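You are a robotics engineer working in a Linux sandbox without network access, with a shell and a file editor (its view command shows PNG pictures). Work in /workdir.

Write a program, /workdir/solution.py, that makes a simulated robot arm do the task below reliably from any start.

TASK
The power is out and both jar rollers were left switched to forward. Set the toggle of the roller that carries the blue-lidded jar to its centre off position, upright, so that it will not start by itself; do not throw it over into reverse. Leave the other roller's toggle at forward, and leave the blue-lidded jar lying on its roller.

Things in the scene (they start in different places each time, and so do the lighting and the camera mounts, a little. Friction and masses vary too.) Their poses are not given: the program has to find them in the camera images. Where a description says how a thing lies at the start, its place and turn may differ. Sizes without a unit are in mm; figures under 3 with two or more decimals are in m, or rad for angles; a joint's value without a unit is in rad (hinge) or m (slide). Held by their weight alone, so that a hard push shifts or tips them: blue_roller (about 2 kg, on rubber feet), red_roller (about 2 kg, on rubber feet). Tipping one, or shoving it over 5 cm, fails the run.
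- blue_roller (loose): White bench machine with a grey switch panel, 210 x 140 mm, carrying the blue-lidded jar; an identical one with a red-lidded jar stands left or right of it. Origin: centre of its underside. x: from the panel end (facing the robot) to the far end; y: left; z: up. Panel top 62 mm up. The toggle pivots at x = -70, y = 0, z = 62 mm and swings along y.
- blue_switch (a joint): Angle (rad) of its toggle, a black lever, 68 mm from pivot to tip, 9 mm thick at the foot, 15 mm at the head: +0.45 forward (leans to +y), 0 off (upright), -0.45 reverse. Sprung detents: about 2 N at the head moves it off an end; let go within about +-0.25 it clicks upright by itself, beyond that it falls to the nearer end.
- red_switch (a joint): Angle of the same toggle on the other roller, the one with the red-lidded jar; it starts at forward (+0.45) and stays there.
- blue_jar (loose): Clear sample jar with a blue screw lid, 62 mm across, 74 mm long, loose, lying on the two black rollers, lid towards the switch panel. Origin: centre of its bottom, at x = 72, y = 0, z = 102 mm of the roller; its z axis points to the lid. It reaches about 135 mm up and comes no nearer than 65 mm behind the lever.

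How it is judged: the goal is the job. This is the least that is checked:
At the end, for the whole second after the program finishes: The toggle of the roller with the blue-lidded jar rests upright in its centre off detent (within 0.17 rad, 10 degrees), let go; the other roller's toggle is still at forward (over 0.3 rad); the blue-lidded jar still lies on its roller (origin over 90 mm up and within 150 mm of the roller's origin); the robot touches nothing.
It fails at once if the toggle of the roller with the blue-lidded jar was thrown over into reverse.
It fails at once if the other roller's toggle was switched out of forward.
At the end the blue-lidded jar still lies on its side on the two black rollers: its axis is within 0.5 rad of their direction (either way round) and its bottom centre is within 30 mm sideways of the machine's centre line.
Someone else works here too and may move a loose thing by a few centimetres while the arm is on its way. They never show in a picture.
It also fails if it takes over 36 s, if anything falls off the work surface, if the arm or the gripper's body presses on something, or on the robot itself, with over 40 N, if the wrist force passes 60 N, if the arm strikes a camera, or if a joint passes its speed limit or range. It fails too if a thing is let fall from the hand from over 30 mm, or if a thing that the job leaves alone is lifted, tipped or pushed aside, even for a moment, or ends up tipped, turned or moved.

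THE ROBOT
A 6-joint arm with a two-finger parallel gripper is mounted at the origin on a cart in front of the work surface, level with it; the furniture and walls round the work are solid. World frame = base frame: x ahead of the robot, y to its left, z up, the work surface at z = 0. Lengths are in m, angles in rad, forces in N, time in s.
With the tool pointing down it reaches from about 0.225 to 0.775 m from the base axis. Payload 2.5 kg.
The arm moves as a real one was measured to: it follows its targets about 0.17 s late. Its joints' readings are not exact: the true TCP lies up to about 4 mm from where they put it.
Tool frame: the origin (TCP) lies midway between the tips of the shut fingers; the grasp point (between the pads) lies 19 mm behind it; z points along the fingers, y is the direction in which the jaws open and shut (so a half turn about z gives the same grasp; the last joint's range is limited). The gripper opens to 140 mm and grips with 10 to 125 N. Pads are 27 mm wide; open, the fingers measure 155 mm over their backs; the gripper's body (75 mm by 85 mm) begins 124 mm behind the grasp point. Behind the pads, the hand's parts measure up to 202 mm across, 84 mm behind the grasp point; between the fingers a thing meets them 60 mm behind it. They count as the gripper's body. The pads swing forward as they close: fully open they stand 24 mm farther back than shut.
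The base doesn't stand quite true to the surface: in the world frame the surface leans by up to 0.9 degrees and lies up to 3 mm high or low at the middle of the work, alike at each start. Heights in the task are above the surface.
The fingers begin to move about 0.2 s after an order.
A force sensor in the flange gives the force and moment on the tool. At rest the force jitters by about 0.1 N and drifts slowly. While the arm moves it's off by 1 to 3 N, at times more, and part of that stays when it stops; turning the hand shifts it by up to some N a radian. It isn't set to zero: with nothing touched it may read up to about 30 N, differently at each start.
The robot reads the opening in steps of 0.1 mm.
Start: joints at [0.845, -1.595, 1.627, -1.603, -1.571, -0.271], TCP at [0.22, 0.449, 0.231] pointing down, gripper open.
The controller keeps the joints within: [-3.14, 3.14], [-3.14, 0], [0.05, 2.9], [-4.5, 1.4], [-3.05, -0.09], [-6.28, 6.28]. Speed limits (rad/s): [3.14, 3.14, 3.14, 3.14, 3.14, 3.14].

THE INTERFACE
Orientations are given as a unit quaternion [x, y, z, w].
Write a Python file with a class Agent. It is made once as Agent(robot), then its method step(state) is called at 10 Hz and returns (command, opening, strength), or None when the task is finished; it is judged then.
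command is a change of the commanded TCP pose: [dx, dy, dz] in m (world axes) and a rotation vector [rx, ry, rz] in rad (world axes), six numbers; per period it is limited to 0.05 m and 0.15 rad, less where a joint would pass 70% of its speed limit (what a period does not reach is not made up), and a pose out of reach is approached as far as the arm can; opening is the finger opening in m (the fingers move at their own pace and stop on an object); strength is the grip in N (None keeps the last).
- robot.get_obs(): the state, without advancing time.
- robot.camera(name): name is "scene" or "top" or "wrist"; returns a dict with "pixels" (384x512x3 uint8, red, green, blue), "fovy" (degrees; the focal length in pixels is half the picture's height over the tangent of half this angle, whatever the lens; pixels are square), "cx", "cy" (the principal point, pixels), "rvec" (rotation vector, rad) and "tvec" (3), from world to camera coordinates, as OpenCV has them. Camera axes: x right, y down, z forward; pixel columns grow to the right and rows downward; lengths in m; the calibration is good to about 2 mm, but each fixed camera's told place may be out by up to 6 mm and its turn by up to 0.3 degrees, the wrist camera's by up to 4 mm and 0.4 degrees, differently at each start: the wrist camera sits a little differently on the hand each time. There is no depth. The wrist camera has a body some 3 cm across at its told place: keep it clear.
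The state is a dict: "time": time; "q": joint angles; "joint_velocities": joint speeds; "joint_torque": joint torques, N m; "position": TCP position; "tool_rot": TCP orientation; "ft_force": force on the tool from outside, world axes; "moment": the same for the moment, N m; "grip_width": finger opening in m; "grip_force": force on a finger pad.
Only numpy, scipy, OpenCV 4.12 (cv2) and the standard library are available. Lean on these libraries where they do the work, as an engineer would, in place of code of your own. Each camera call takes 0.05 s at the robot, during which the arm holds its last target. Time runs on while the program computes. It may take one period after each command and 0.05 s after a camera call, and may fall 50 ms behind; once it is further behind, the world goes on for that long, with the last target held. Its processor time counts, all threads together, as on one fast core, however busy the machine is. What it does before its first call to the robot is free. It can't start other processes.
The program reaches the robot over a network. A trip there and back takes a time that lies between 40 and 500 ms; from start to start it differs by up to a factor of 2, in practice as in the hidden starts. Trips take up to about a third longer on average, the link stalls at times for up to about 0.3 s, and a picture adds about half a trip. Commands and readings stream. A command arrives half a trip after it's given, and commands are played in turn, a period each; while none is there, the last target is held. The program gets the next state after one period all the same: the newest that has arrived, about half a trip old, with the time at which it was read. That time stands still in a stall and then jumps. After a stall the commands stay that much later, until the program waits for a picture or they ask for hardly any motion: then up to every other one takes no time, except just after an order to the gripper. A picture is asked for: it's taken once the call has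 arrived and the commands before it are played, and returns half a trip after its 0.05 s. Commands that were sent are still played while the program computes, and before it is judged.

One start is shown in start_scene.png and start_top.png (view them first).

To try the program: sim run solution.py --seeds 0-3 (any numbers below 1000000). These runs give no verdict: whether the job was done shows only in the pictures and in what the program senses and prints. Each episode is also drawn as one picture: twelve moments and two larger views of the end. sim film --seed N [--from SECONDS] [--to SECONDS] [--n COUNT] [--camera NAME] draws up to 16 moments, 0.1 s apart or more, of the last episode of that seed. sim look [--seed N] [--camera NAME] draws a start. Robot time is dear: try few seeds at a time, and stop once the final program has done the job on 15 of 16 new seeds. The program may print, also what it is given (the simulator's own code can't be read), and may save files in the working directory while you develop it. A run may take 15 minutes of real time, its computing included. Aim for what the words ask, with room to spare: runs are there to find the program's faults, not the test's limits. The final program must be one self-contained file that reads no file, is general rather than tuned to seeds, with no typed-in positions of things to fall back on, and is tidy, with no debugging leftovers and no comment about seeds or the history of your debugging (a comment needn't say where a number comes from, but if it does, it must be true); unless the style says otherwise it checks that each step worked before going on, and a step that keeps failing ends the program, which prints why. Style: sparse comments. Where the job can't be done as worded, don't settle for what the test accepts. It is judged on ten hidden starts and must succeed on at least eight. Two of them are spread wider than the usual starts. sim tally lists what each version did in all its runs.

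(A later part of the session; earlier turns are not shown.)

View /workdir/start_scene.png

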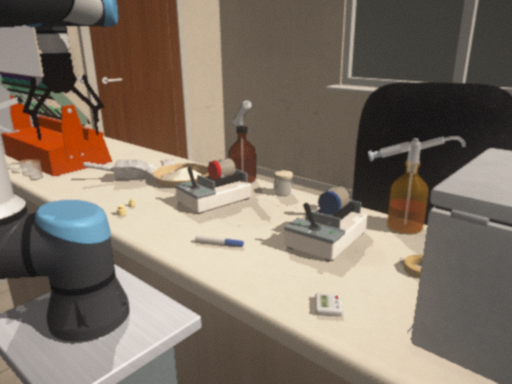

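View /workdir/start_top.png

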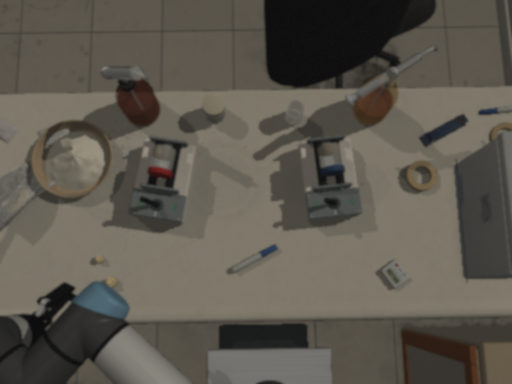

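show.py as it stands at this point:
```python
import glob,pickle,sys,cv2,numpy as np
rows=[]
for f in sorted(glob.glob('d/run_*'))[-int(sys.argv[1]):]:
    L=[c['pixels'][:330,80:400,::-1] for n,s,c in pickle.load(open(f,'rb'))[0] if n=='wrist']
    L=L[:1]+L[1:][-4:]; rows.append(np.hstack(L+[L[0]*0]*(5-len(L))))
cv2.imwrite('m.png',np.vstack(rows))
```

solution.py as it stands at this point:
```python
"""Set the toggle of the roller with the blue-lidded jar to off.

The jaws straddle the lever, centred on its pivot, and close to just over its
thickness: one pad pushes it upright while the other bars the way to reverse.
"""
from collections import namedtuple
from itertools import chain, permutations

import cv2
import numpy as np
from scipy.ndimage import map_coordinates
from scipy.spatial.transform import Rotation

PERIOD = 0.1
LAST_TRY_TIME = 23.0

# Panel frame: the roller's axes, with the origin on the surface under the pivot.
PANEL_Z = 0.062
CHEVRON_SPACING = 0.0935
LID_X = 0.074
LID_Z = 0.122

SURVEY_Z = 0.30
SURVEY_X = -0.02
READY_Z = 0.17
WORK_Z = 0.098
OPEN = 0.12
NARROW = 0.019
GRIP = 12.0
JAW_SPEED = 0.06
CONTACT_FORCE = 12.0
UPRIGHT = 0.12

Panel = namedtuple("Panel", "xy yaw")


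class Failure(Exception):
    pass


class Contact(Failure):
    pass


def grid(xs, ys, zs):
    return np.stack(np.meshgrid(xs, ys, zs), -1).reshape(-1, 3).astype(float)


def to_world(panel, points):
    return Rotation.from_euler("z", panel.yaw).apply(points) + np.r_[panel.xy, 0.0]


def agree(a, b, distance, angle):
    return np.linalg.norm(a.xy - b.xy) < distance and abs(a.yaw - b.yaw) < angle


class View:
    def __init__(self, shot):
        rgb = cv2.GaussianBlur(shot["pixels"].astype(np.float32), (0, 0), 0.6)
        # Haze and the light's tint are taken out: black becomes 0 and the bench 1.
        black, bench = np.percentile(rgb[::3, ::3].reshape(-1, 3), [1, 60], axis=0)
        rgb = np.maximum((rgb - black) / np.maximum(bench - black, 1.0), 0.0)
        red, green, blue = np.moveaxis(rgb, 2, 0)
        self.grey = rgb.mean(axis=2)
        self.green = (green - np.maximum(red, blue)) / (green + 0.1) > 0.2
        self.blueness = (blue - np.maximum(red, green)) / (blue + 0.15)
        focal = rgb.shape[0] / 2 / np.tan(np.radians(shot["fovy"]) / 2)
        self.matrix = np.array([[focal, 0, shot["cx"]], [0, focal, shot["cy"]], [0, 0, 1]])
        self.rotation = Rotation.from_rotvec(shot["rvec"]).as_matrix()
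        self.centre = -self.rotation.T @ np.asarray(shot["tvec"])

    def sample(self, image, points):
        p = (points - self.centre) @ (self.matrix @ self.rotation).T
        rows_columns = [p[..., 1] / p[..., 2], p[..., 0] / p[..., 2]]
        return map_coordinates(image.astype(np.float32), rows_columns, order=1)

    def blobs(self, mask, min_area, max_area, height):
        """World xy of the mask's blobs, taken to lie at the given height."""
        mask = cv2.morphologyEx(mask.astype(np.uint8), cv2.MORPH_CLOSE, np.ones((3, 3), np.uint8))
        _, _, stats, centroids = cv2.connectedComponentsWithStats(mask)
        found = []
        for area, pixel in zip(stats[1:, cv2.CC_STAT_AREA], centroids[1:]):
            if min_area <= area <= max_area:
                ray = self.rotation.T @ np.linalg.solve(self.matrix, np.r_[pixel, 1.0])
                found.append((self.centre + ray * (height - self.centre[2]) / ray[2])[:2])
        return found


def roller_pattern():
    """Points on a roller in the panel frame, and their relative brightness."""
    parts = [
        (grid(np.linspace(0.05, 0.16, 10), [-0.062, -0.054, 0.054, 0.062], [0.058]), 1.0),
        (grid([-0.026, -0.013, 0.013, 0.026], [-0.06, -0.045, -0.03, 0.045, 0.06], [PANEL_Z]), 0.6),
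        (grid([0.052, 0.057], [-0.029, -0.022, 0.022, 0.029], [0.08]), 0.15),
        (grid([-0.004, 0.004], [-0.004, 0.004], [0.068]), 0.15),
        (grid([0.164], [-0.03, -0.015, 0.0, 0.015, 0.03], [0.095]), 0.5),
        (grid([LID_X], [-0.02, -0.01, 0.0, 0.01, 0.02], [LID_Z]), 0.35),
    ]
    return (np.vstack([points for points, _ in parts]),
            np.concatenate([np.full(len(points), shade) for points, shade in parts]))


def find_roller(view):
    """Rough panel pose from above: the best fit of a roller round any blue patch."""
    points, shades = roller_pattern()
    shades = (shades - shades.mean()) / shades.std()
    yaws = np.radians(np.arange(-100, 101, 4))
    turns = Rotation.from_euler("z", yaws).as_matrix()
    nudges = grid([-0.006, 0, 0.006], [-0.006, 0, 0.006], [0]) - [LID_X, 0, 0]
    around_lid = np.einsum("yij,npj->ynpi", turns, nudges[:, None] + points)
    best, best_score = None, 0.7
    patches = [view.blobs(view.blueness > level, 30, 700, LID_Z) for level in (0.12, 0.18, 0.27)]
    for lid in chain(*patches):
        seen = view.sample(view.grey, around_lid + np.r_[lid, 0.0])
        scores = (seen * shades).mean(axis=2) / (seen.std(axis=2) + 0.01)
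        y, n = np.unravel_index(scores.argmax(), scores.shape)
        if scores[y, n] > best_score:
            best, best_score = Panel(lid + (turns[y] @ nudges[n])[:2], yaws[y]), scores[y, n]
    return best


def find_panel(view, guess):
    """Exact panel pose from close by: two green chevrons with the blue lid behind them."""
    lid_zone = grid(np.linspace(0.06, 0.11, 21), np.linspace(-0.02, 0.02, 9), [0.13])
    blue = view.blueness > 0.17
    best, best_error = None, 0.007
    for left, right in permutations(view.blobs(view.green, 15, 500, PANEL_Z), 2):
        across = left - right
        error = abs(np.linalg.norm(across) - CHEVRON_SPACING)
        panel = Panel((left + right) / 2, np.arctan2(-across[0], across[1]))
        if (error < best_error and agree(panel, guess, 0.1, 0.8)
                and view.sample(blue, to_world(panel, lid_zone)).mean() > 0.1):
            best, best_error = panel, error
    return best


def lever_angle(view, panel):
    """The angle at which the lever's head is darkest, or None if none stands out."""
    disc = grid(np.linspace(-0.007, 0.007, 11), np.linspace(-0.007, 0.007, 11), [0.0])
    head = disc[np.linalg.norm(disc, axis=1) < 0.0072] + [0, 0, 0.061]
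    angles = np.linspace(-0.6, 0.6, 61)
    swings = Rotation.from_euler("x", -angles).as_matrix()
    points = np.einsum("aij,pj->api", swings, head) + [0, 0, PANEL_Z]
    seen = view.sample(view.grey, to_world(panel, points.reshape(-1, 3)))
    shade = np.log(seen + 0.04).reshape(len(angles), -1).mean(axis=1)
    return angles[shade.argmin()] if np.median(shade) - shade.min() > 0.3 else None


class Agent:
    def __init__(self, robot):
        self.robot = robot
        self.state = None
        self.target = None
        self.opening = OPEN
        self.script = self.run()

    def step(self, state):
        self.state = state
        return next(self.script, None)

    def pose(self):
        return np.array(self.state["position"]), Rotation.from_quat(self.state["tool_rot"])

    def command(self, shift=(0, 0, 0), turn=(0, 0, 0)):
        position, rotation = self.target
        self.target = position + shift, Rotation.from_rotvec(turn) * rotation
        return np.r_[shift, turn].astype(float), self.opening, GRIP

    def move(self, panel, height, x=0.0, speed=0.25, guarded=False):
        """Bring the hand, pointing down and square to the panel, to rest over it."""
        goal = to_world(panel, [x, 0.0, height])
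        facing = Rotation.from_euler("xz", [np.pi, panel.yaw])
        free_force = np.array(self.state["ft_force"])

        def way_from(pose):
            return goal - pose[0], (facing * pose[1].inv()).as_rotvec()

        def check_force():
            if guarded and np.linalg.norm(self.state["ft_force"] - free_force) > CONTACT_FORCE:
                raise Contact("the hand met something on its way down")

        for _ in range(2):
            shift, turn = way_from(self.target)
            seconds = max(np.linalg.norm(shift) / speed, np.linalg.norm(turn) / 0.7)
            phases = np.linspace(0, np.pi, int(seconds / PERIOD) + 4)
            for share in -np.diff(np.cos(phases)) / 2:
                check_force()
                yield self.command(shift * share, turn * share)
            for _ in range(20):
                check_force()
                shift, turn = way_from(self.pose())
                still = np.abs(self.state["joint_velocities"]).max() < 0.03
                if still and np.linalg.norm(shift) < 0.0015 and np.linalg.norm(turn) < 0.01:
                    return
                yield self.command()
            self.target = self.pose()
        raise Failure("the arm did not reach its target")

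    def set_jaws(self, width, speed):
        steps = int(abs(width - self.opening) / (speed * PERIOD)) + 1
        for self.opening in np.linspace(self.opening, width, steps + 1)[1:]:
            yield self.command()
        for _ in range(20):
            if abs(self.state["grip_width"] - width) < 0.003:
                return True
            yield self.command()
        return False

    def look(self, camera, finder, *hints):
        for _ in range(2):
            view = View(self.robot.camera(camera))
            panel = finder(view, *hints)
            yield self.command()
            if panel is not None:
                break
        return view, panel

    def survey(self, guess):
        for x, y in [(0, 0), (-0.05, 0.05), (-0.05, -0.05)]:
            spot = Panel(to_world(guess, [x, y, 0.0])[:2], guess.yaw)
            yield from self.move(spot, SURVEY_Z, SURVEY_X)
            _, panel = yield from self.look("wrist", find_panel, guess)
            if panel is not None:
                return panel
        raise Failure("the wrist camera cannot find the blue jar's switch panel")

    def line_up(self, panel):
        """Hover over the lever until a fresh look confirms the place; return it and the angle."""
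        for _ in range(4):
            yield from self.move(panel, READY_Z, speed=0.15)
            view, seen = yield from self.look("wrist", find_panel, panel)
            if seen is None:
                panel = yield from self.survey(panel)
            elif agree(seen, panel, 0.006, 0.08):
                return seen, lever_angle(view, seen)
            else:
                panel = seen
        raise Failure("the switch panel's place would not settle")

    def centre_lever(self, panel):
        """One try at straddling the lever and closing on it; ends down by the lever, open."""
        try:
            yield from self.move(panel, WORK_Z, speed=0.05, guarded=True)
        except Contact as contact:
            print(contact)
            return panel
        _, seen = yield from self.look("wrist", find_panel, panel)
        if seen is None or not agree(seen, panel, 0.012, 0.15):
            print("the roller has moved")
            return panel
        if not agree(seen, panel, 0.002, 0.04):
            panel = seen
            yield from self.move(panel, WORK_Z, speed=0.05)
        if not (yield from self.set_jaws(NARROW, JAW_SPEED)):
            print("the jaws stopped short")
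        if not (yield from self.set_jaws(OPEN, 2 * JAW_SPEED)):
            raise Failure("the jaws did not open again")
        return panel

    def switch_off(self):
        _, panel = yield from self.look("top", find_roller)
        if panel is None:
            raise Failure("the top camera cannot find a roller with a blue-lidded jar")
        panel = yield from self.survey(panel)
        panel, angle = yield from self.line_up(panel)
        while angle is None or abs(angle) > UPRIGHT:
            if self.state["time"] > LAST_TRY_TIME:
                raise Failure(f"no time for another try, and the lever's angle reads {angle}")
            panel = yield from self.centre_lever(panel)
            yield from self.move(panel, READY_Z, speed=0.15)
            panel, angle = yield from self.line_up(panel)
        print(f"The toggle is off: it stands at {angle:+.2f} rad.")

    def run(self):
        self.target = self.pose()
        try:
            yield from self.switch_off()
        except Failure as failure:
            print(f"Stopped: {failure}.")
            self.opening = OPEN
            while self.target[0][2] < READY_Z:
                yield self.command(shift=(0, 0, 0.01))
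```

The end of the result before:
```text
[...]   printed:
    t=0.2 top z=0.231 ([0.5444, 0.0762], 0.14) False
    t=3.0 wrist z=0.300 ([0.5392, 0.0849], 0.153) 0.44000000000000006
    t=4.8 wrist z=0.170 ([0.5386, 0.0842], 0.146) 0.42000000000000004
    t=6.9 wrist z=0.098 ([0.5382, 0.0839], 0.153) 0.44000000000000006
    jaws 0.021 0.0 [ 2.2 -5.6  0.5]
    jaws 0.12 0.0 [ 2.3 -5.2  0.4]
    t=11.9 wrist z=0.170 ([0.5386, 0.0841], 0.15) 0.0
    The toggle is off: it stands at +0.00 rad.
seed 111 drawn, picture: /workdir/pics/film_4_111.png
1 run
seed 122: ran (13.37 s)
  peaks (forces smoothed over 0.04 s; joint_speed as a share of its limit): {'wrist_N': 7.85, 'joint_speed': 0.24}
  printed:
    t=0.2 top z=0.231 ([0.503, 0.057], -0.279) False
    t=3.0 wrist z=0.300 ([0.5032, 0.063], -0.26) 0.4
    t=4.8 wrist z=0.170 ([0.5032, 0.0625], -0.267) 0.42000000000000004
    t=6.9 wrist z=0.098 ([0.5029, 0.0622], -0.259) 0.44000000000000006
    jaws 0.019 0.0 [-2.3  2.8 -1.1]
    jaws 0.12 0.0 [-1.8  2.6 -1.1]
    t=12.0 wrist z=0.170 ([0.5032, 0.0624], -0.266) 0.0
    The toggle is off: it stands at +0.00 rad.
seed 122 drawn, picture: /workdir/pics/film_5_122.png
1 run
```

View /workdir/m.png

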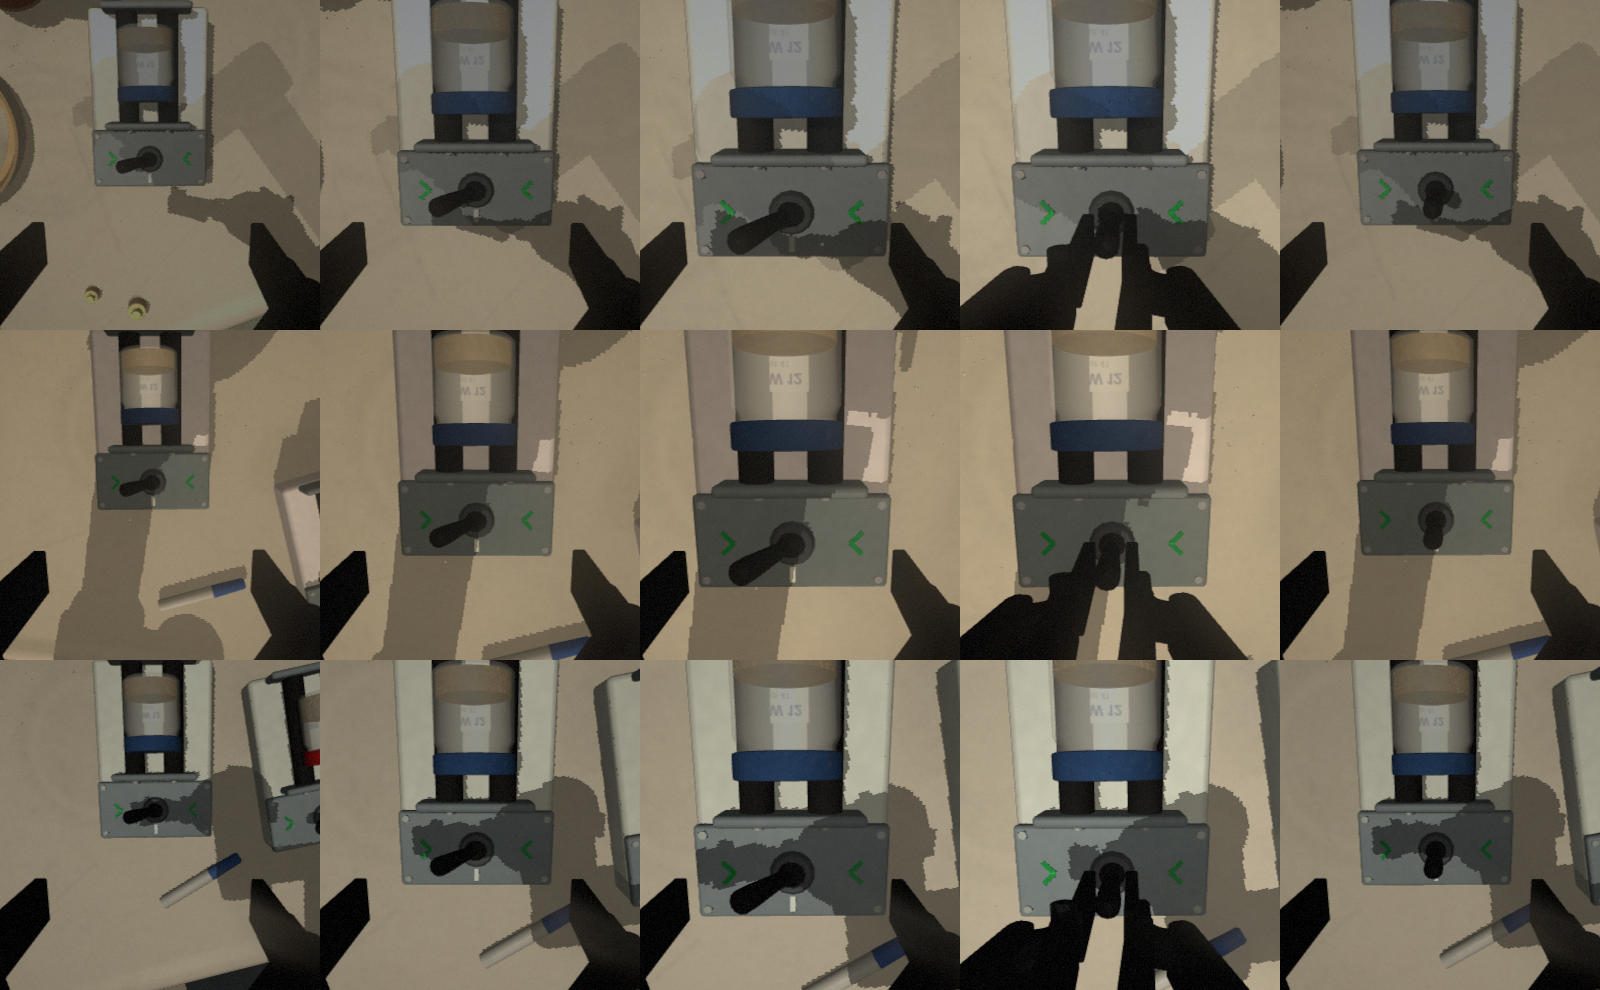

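```bash
cd /workdir; cat > an.py <<'E'
import glob,pickle,sys,numpy as np,solution as S
from scipy.spatial.transform import Rotation as R
for f in sorted(glob.glob('d/run_*'))[-int(sys.argv[1]):]:
    L,tr=pickle.load(open(f,'rb'))
    if len(sys.argv)>2:
      f0=None
      for s in tr:
        if s['position'][2]<.1 and s['grip_width']<.119:
            F=R.from_quat(s['tool_rot']).inv().apply(s['ft_force']); f0=F if f0 is None else f0
            print(round(s['time'],2),round(s['grip_width'],4),round(s['grip_force'],1),(F-f0).round(1))
    g=S.find_roller(S.View(L[0][2]))
    out=[]
    for n,s,c in L[1:]:
        if s['grip_width']<.1: continue
        v=S.View(c);p=S.find_panel(v,g)
        if p is None: out.append('NONE');continue
        g=p
        disc=S.grid(np.linspace(-.007,.007,11),np.linspace(-.007,.007,11),[0]);head=disc[np.linalg.norm(disc,axis=1)<.0072]+[0,0,.061]
        A=np.linspace(-.6,.6,61);P=np.einsum('aij,pj->api',R.from_euler('x',-A).as_matrix(),head)+[0,0,.062]
        sh=np.log(v.sample(v.grey,S.to_world(p,P.reshape(-1,3)))+.04).reshape(61,-1).mean(1)
        gz=[v.sample(v.green,S.to_world(p,S.grid(np.linspace(-.012,.012,25),y+np.linspace(-.008,.008,17),[.062]))).sum() for y in (.047,-.047)]
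        bl=v.sample(v.blueness,S.to_world(p,S.grid(np.linspace(.06,.11,21),np.linspace(-.02,.02,9),[.13])))
        out.append(f"[g{gz[0]:.0f},{gz[1]:.0f} b{(bl>.17).mean():.2f}/{np.percentile(bl,85):.2f} c{np.percentile(sh,80)-sh.min():.2f} a{A[sh.argmin()]:.2f}]")
    print(*out)
E
python3 an.py 3 v
```

View /workdir/pics/film_5_122.png

```text
7.67 0.1141 0.0 [0. 0. 0.]
7.78 0.1081 0.0 [-0.2  0.3  0.3]
7.88 0.1022 0.0 [-0.1  0.7  0.2]
7.98 0.0954 0.0 [ 0.5  0.3 -0.1]
8.08 0.0894 0.0 [0.2 0.5 0.4]
8.18 0.0835 0.0 [0.1 0.4 0.2]
8.28 0.0776 0.0 [0.3 0.3 0.1]
8.38 0.0725 0.0 [0.5 0.1 0.8]
8.47 0.0665 1.1 [-0.1 -2.1 -0.5]
8.57 0.0607 1.9 [-0.4 -3.2 -3.6]
8.67 0.0548 1.5 [ 0.1 -2.7 -2.4]
8.78 0.0487 0.5 [-0.1 -0.3  0.2]
8.88 0.0428 0.0 [-0.3  0.6  1.4]
8.98 0.0369 0.0 [-0.3  0.5  0.5]
9.08 0.0309 0.0 [-0.3  0.1  0.7]
9.18 0.025 0.0 [-0.2  0.1  0.6]
9.28 0.019 0.0 [-0.4  0.4  0.8]
9.57 0.019 0.0 [0.1 0.  0.8]
9.68 0.019 0.0 [-0.4  0.1  0.9]
9.78 0.023 0.0 [-0.3  0.4  0.8]
9.86 0.0301 0.0 [-0.3  0.2  1. ]
9.97 0.0438 0.0 [-0.5  0.5  0.8]
10.07 0.055 0.0 [-0.1  0.3  0.4]
10.18 0.0662 0.0 [-0.4  0.3  0.3]
10.26 0.075 0.0 [-0.3  0.8  1. ]
10.38 0.0887 0.0 [-0.4  0.6  0.5]
10.47 0.0985 0.0 [-0.4  0.5  0.6]
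10.57 0.1111 0.0 [-0.3  0.5  0.7]
[g67,73 b0.30/0.31 c0.87 a0.40] [g74,82 b0.29/0.33 c1.05 a0.42] [g78,81 b0.29/0.34 c0.68 a0.44] [g78,82 b0.29/0.32 c1.12 a0.00]
7.24 0.1152 0.0 [0. 0. 0.]
7.34 0.1092 0.0 [ 0.2  0.1 -0.4]
7.43 0.1042 0.0 [ 0.1 -0.2 -0.1]
7.54 0.0974 0.0 [ 0.1 -0.4 -0.2]
7.64 0.0914 0.0 [-0.4 -0.2 -0.3]
7.74 0.0855 0.0 [-0.2 -0.3 -0.3]
7.83 0.0804 0.0 [-0.  -0.5 -0.6]
7.94 0.0736 0.0 [-0.4 -0.2 -0.4]
8.03 0.0685 1.1 [-0.8  0.2 -1.6]
8.14 0.0618 1.9 [-0.8 -5.3 -4.6]
8.23 0.0568 2.9 [-0.5 -8.7 -5.6]
8.34 0.0499 0.8 [-0.4 -2.  -2.1]
8.43 0.0449 1.1 [-1.  -4.9 -2.3]
8.53 0.0388 0.0 [-1.2 -0.6 -0.1]
8.62 0.0345 0.0 [-1.1 -1.  -0.2]
8.73 0.027 0.0 [-0.9 -0.7 -0.3]
8.83 0.021 0.0 [-1.1 -0.3 -0.4]
9.1 0.019 0.0 [-1.1 -0.5 -0.3]
9.21 0.019 0.0 [-1.3 -0.6  0.2]
9.31 0.0268 0.0 [-1.2 -0.7 -0.2]
9.4 0.0326 0.0 [-1.  -0.6 -0.3]
9.46 0.0411 0.0 [-1.1 -0.5 -0.3]
9.61 0.0566 0.0 [-1.2 -0.7 -0.4]
9.68 0.0638 0.0 [-1.  -0.6 -0.2]
9.81 0.0791 0.0 [-1.1 -0.5 -0.5]
9.91 0.0903 0.0 [-0.6 -0.3 -0.6]
9.99 0.0985 0.0 [-1.1 -0.5 -0. ]
10.1 0.1111 0.0 [-1.1 -0.3  0.1]
[g70,60 b0.29/0.29 c1.37 a0.44] [g82,74 b0.29/0.29 c1.48 a0.42] [g81,76 b0.30/0.29 c1.60 a0.44] [g83,75 b0.30/0.29 c1.23 a0.00]
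7.24 0.1147 0.0 [0. 0. 0.]
7.33 0.1132 0.0 [ 0.4 -0.1  0.5]
7.43 0.1072 0.0 [ 0.5  0.1 -0.4]
7.53 0.1022 0.0 [-0.   0.3  0. ]
7.63 0.0954 0.0 [ 0.1  0.3 -0.4]
7.67 0.091 0.0 [ 0.1  0.1 -0.6]
7.83 0.0844 0.0 [0.5 0.  0. ]
7.93 0.0776 0.0 [ 0.4  0.3 -0. ]
8.03 0.0716 0.0 [ 0.3  0.1 -0.2]
8.13 0.0657 2.9 [-0.6 -5.8 -4.5]
8.23 0.0598 3.1 [-0.8 -7.  -5.2]
8.33 0.0538 2.4 [-0.9 -5.6 -3.2]
8.43 0.0479 1.4 [-0.7 -3.5 -1.6]
8.53 0.0428 0.0 [-1.2 -0.2 -0.1]
8.63 0.036 0.0 [-0.4 -0.  -0.2]
8.72 0.0309 0.0 [-0.8 -0.2 -0.1]
8.83 0.0241 0.0 [-0.5 -0.  -0.1]
8.93 0.019 0.0 [-0.8  0.  -0. ]
9.22 0.019 0.0 [-1.  -0.  -0.1]
9.32 0.019 0.0 [-0.8 -0.2 -0.2]
9.43 0.025 0.0 [-0.7 -0.  -0. ]
9.53 0.0326 0.0 [-0.6 -0.2 -0.3]
9.61 0.0414 0.0 [-0.9 -0.  -0. ]
9.72 0.055 0.0 [-0.6 -0.1 -0.2]
9.82 0.0662 0.0 [-0.8  0.2 -0.2]
9.93 0.0774 0.0 [-0.9 -0.3 -0.1]
10.01 0.0862 0.0 [-0.9 -0.   0. ]
10.12 0.0999 0.0 [-1.  -0.1 -0.6]
10.21 0.1087 0.0 [-0.4 -0.1  0.3]
[g71,64 b0.30/0.36 c1.69 a0.40] [g75,75 b0.29/0.36 c2.22 a0.42] [g82,70 b0.29/0.36 c2.33 a0.44] [g76,76 b0.29/0.36 c2.08 a0.00]
```

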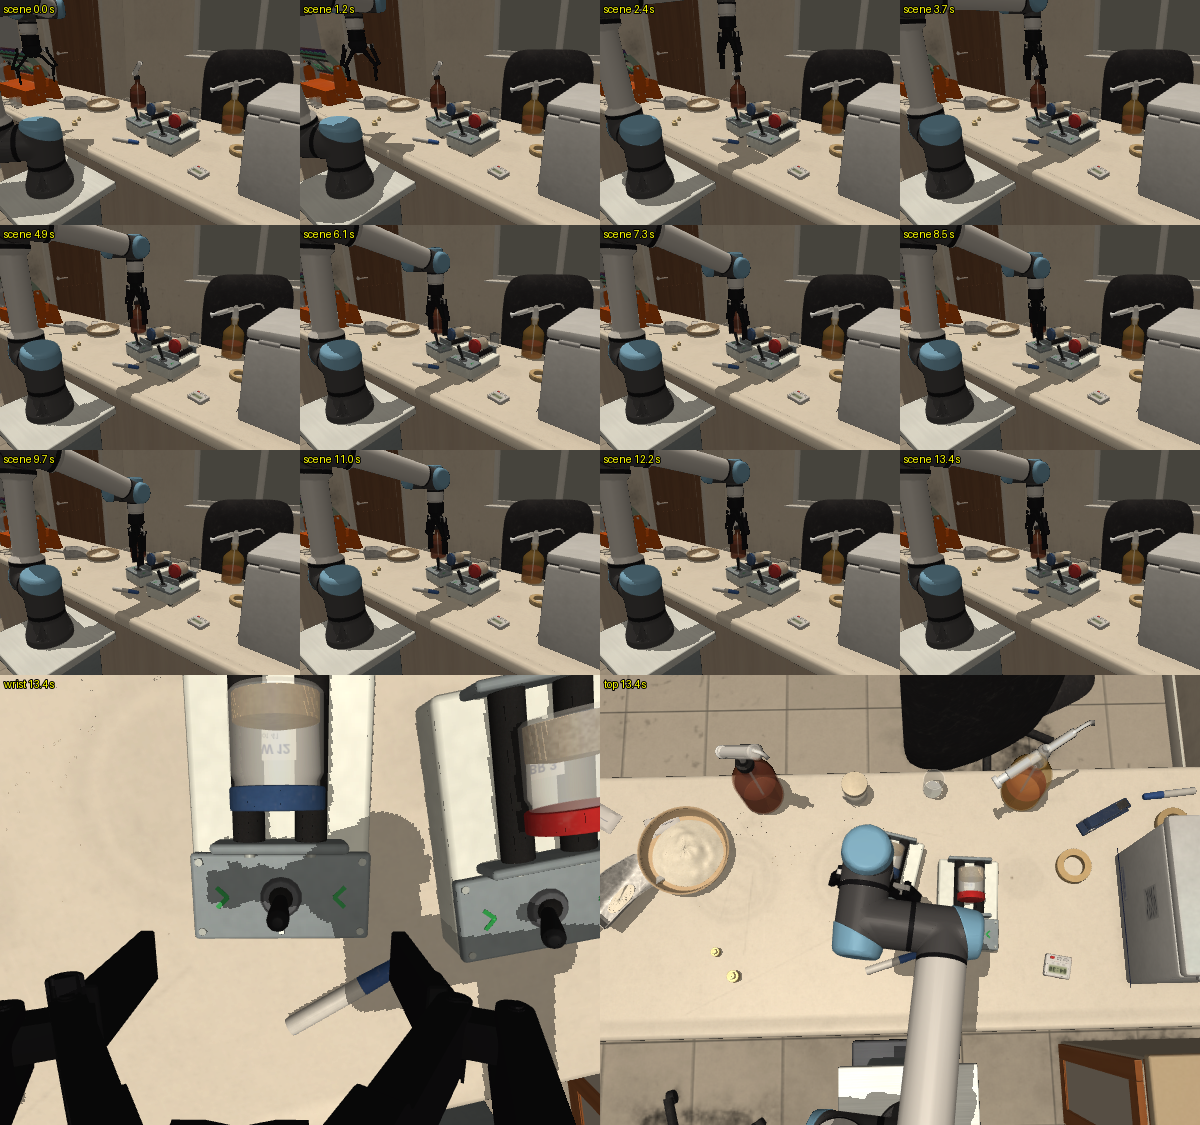

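```bash
cd /workdir; python3 - <<'E'
s=open('solution.py').read()
s=s.replace("WORK_Z = 0.098","WORK_Z = 0.088").replace("JAW_SPEED = 0.06\n","")
s=s.replace("NARROW = 0.019\n","PUSH_START = 0.08\nPUSH_END = 0.036\nPUSH_RISE = 0.02\nNARROW = 0.019\n")
a=s.index("    def set_jaws"); b=s.index("        for _ in range(20):\n            if abs(self.state[\"grip_width\"]")
s=s[:a]+'''    def ramp_jaws(self, width, speed, rise=0.0):
        steps = int(abs(width - self.opening) / (speed * PERIOD)) + 1
        for self.opening in np.linspace(self.opening, width, steps + 1)[1:]:
            yield self.command(shift=(0, 0, rise / steps))

    def set_jaws(self, width, speed):
        yield from self.ramp_jaws(width, speed)
'''+s[b:]
s=s.replace('''        if not (yield from self.set_jaws(NARROW, JAW_SPEED)):''','''        yield from self.ramp_jaws(PUSH_START, 0.08)
        # The lever's head climbs as it swings: the pad rises with it, or friction would bind.
        yield from self.ramp_jaws(PUSH_END, 0.035, PUSH_RISE)
        if not (yield from self.set_jaws(NARROW, 0.05)):''').replace("2 * JAW_SPEED","0.12")
s=s.replace("np.median(shade) - shade.min() > 0.3","np.percentile(shade, 80) - shade.min() > 0.25")
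s=s.replace("LAST_TRY_TIME = 23.0","LAST_TRY_TIME = 22.0")
open('solution.py','w').write(s)
E
sed -i "s/s\['position'\]\[2\]<.1 and s\['grip_width'\]<.119/s['position'][2]<.11 and s['grip_width']<.085/" an.py
cat solution.py log_tail.py > dev.py; for s in 111 109 112; do sim run dev.py --seeds $s; done; python3 show.py 3; python3 an.py 3 v
```

View /workdir/m.png

```text
seed 111: ran (13.87 s)
  peaks (forces smoothed over 0.04 s; joint_speed as a share of its limit): {'wrist_N': 3.32, 'joint_speed': 0.24}
  printed:
    t=0.2 top z=0.231 ([0.5444, 0.0762], 0.14) False
    t=3.0 wrist z=0.300 ([0.5392, 0.0849], 0.153) 0.44000000000000006
    t=4.8 wrist z=0.170 ([0.5386, 0.0842], 0.146) 0.42000000000000004
    t=7.1 wrist z=0.088 ([0.538, 0.0838], 0.149) 0.44000000000000006
    jaws 0.02 0.0 [ 3.  -5.3  0.6]
    jaws 0.12 0.0 [ 3.  -5.3  0.7]
    t=12.5 wrist z=0.170 ([0.5385, 0.084], 0.153) 0.0
    The toggle is off: it stands at +0.00 rad.
seed 111 drawn, picture: /workdir/pics/film_6_111.png
1 run
seed 109: ran (15.27 s)
  peaks (forces smoothed over 0.04 s; joint_speed as a share of its limit): {'wrist_N': 3.87, 'joint_speed': 0.38}
  printed:
    t=0.3 top z=0.231 ([0.3946, -0.2752], -0.14) False
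    t=4.1 wrist z=0.300 ([0.3994, -0.2718], -0.155) 0.38
    t=5.7 wrist z=0.170 ([0.3984, -0.271], -0.158) 0.42000000000000004
    t=8.2 wrist z=0.088 ([0.3977, -0.2709], -0.154) 0.44000000000000006
    jaws 0.021 1.2730161810759455 [-0.4  7.7 -5.1]
    jaws 0.1195 0.0 [-1.5  3.4 -7. ]
    t=13.9 wrist z=0.170 ([0.3984, -0.2713], -0.155) 0.0
    The toggle is off: it stands at +0.00 rad.
seed 109 drawn, picture: /workdir/pics/film_7_109.png
1 run
seed 112: ran (14.01 s)
  peaks (forces smoothed over 0.04 s; joint_speed as a share of its limit): {'wrist_N': 3.16, 'joint_speed': 0.22}
  printed:
    t=0.2 top z=0.231 ([0.4424, 0.3144], -0.419) False
    t=3.1 wrist z=0.300 ([0.4381, 0.3123], -0.43) 0.36
    t=4.8 wrist z=0.170 ([0.4374, 0.3128], -0.429) 0.44000000000000006
    t=7.3 wrist z=0.088 ([0.4372, 0.3127], -0.428) 0.44000000000000006
    jaws 0.0196 0.04852533500525169 [ 6.8 -2.3 -5.4]
    jaws 0.12 0.0 [ 6.5 -2.3 -5.4]
    t=12.7 wrist z=0.170 ([0.4376, 0.3125], -0.43) -0.020000000000000018
    The toggle is off: it stands at -0.02 rad.
seed 112 drawn, picture: /workdir/pics/film_8_112.png
1 run
7.84 0.0839 0.0 [0. 0. 0.]
7.95 0.077 0.0 [-0.5  0.7 -0.1]
8.04 0.074 0.0 [-0.4 -0.2 -0.1]
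8.15 0.0703 0.0 [-0.5 -0.  -0.3]
8.24 0.0673 1.6 [-0.7 -3.2 -2.5]
8.35 0.0636 1.5 [-1.1 -2.5 -2.3]
8.43 0.0612 2.0 [-1.3 -5.1 -1.9]
8.55 0.0571 1.3 [-0.6 -2.9 -1.8]
8.63 0.0554 1.5 [-0.8 -3.7  1.4]
8.75 0.0504 0.6 [-0.5 -1.7 -0.6]
8.84 0.0475 1.0 [-0.1 -3.1 -0.3]
8.93 0.0462 0.0 [-0.4 -0.3  0.1]
9.04 0.0408 0.0 [-0.8 -0.  -0.7]
9.14 0.0374 0.0 [-0.6 -0.  -0.5]
9.24 0.0337 0.0 [-0.6  0.4 -0.6]
9.34 0.0295 0.0 [-0.2 -0.2 -0.4]
9.45 0.0243 0.0 [-0.5  0.3 -0.4]
9.55 0.02 0.0 [-0.2 -0.  -0.4]
9.87 0.019 0.0 [-0.  -0.3 -0.6]
9.97 0.019 0.0 [-0.3  0.2 -0.1]
10.06 0.023 0.0 [-0.4 -0.1 -0.4]
10.16 0.0342 0.0 [-0.3  0.3 -0.4]
10.25 0.0438 0.0 [-0.8  0.  -0.3]
10.37 0.0586 0.0 [-0.6  0.1 -0.5]
10.47 0.0699 0.0 [-0.7  0.2 -0.2]
10.56 0.0791 0.0 [-0.6  0.1 -0.6]
[g70,60 b0.29/0.29 c1.37 a0.44] [g82,74 b0.29/0.29 c1.48 a0.42] [g84,80 b0.30/0.30 c1.62 a0.44] [g84,75 b0.29/0.29 c1.24 a0.00]
8.95 0.0813 0.0 [0. 0. 0.]
9.05 0.0769 0.0 [-0.  -0.8  0.8]
9.15 0.0735 1.5 [ 0.2 -3.7 -2.1]
9.25 0.0702 1.6 [-0.1 -3.8 -2. ]
9.34 0.0679 2.1 [-0.  -5.4 -2.3]
9.44 0.0646 1.8 [ 0.3 -5.1 -1.6]
9.55 0.0605 1.0 [ 0.3 -3.4 -1.3]
9.65 0.0571 0.6 [-0.2 -2.6 -0.9]
9.75 0.0537 0.3 [-0.3 -2.4 -0.3]
9.84 0.0509 0.0 [ 0.1 -0.8  0.3]
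9.95 0.047 0.0 [ 0.3 -1.   0.8]
10.05 0.0436 0.0 [ 0.9 -0.7  0.3]
10.14 0.0408 0.0 [ 0.6 -0.2  0.7]
10.24 0.0374 0.0 [ 0.4 -1.2  1.3]
10.34 0.0337 0.0 [ 0.7 -1.1  1.2]
10.39 0.0318 0.0 [ 1.1 -1.3  1.3]
10.53 0.0266 0.0 [ 0.8 -1.6  1. ]
10.64 0.021 1.3 [ 1.1 -5.4 -0.8]
10.79 0.019 0.3 [ 0.2 -1.9  1.1]
10.79 0.019 0.3 [ 0.2 -1.9  1.1]
11.08 0.019 0.3 [ 0.2 -2.1  1.2]
11.2 0.019 0.3 [ 0.2 -1.7  1. ]
11.3 0.0297 0.0 [ 0.3 -1.1  1.3]
11.4 0.0409 0.0 [ 0.6 -1.2  0.9]
11.49 0.0516 0.0 [ 0.3 -1.2  1.2]
11.6 0.0634 0.0 [ 0.6 -1.2  1.7]
11.7 0.0746 0.0 [ 0.1 -1.3  1. ]
[g74,72 b0.31/0.35 c1.59 a0.38] [g74,77 b0.29/0.35 c1.63 a0.42] [g79,79 b0.29/0.35 c1.69 a0.44] [g76,75 b0.29/0.35 c1.52 a0.00]
8.05 0.0813 0.0 [0. 0. 0.]
8.15 0.0769 0.0 [-0.8  0.9  0.6]
8.25 0.0735 0.0 [-0.6  0.   1.4]
8.35 0.0701 0.9 [-0.2 -1.6  0.5]
8.45 0.0668 1.2 [-1.  -2.1 -0.9]
8.55 0.0634 1.2 [-0.8 -1.9 -0.1]
8.65 0.06 1.0 [-0.2 -1.4 -0.3]
8.74 0.0568 0.7 [-0.8 -0.9 -0.8]
8.85 0.0531 0.3 [-0.4  0.  -0.3]
8.95 0.0499 0.1 [-0.4  0.4  0.1]
9.05 0.0466 0.0 [-0.5  0.3  1.8]
9.15 0.0432 0.0 [-0.2  0.4  1.2]
9.25 0.0398 0.0 [-0.3 -0.1  1.7]
9.35 0.0364 0.0 [-0.7  0.4  0.8]
9.45 0.0323 0.0 [-0.7  0.7  0.9]
9.55 0.0281 0.0 [-0.4  1.1  1. ]
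9.65 0.0239 0.0 [-0.3  0.8  1.3]
9.75 0.0196 0.0 [-0.6  0.6  1.1]
9.98 0.019 0.0 [-0.4  1.1  1.2]
10.08 0.019 0.0 [-0.7  1.2  1.1]
10.19 0.0284 0.0 [-0.4  0.7  1.3]
10.29 0.0362 0.0 [-0.6  0.7  1.9]
10.38 0.0454 0.0 [-0.4  0.8  1.3]
10.49 0.0586 0.0 [-0.8  0.8  1.1]
10.59 0.0699 0.0 [-0.8  0.9  0.8]
10.69 0.0811 0.0 [-0.8  1.2  1.2]
[g86,89 b0.33/0.36 c1.85 a0.36] [g84,85 b0.29/0.36 c1.88 a0.44] [g88,89 b0.29/0.36 c2.06 a0.44] [g81,85 b0.29/0.36 c1.80 a-0.02]
```

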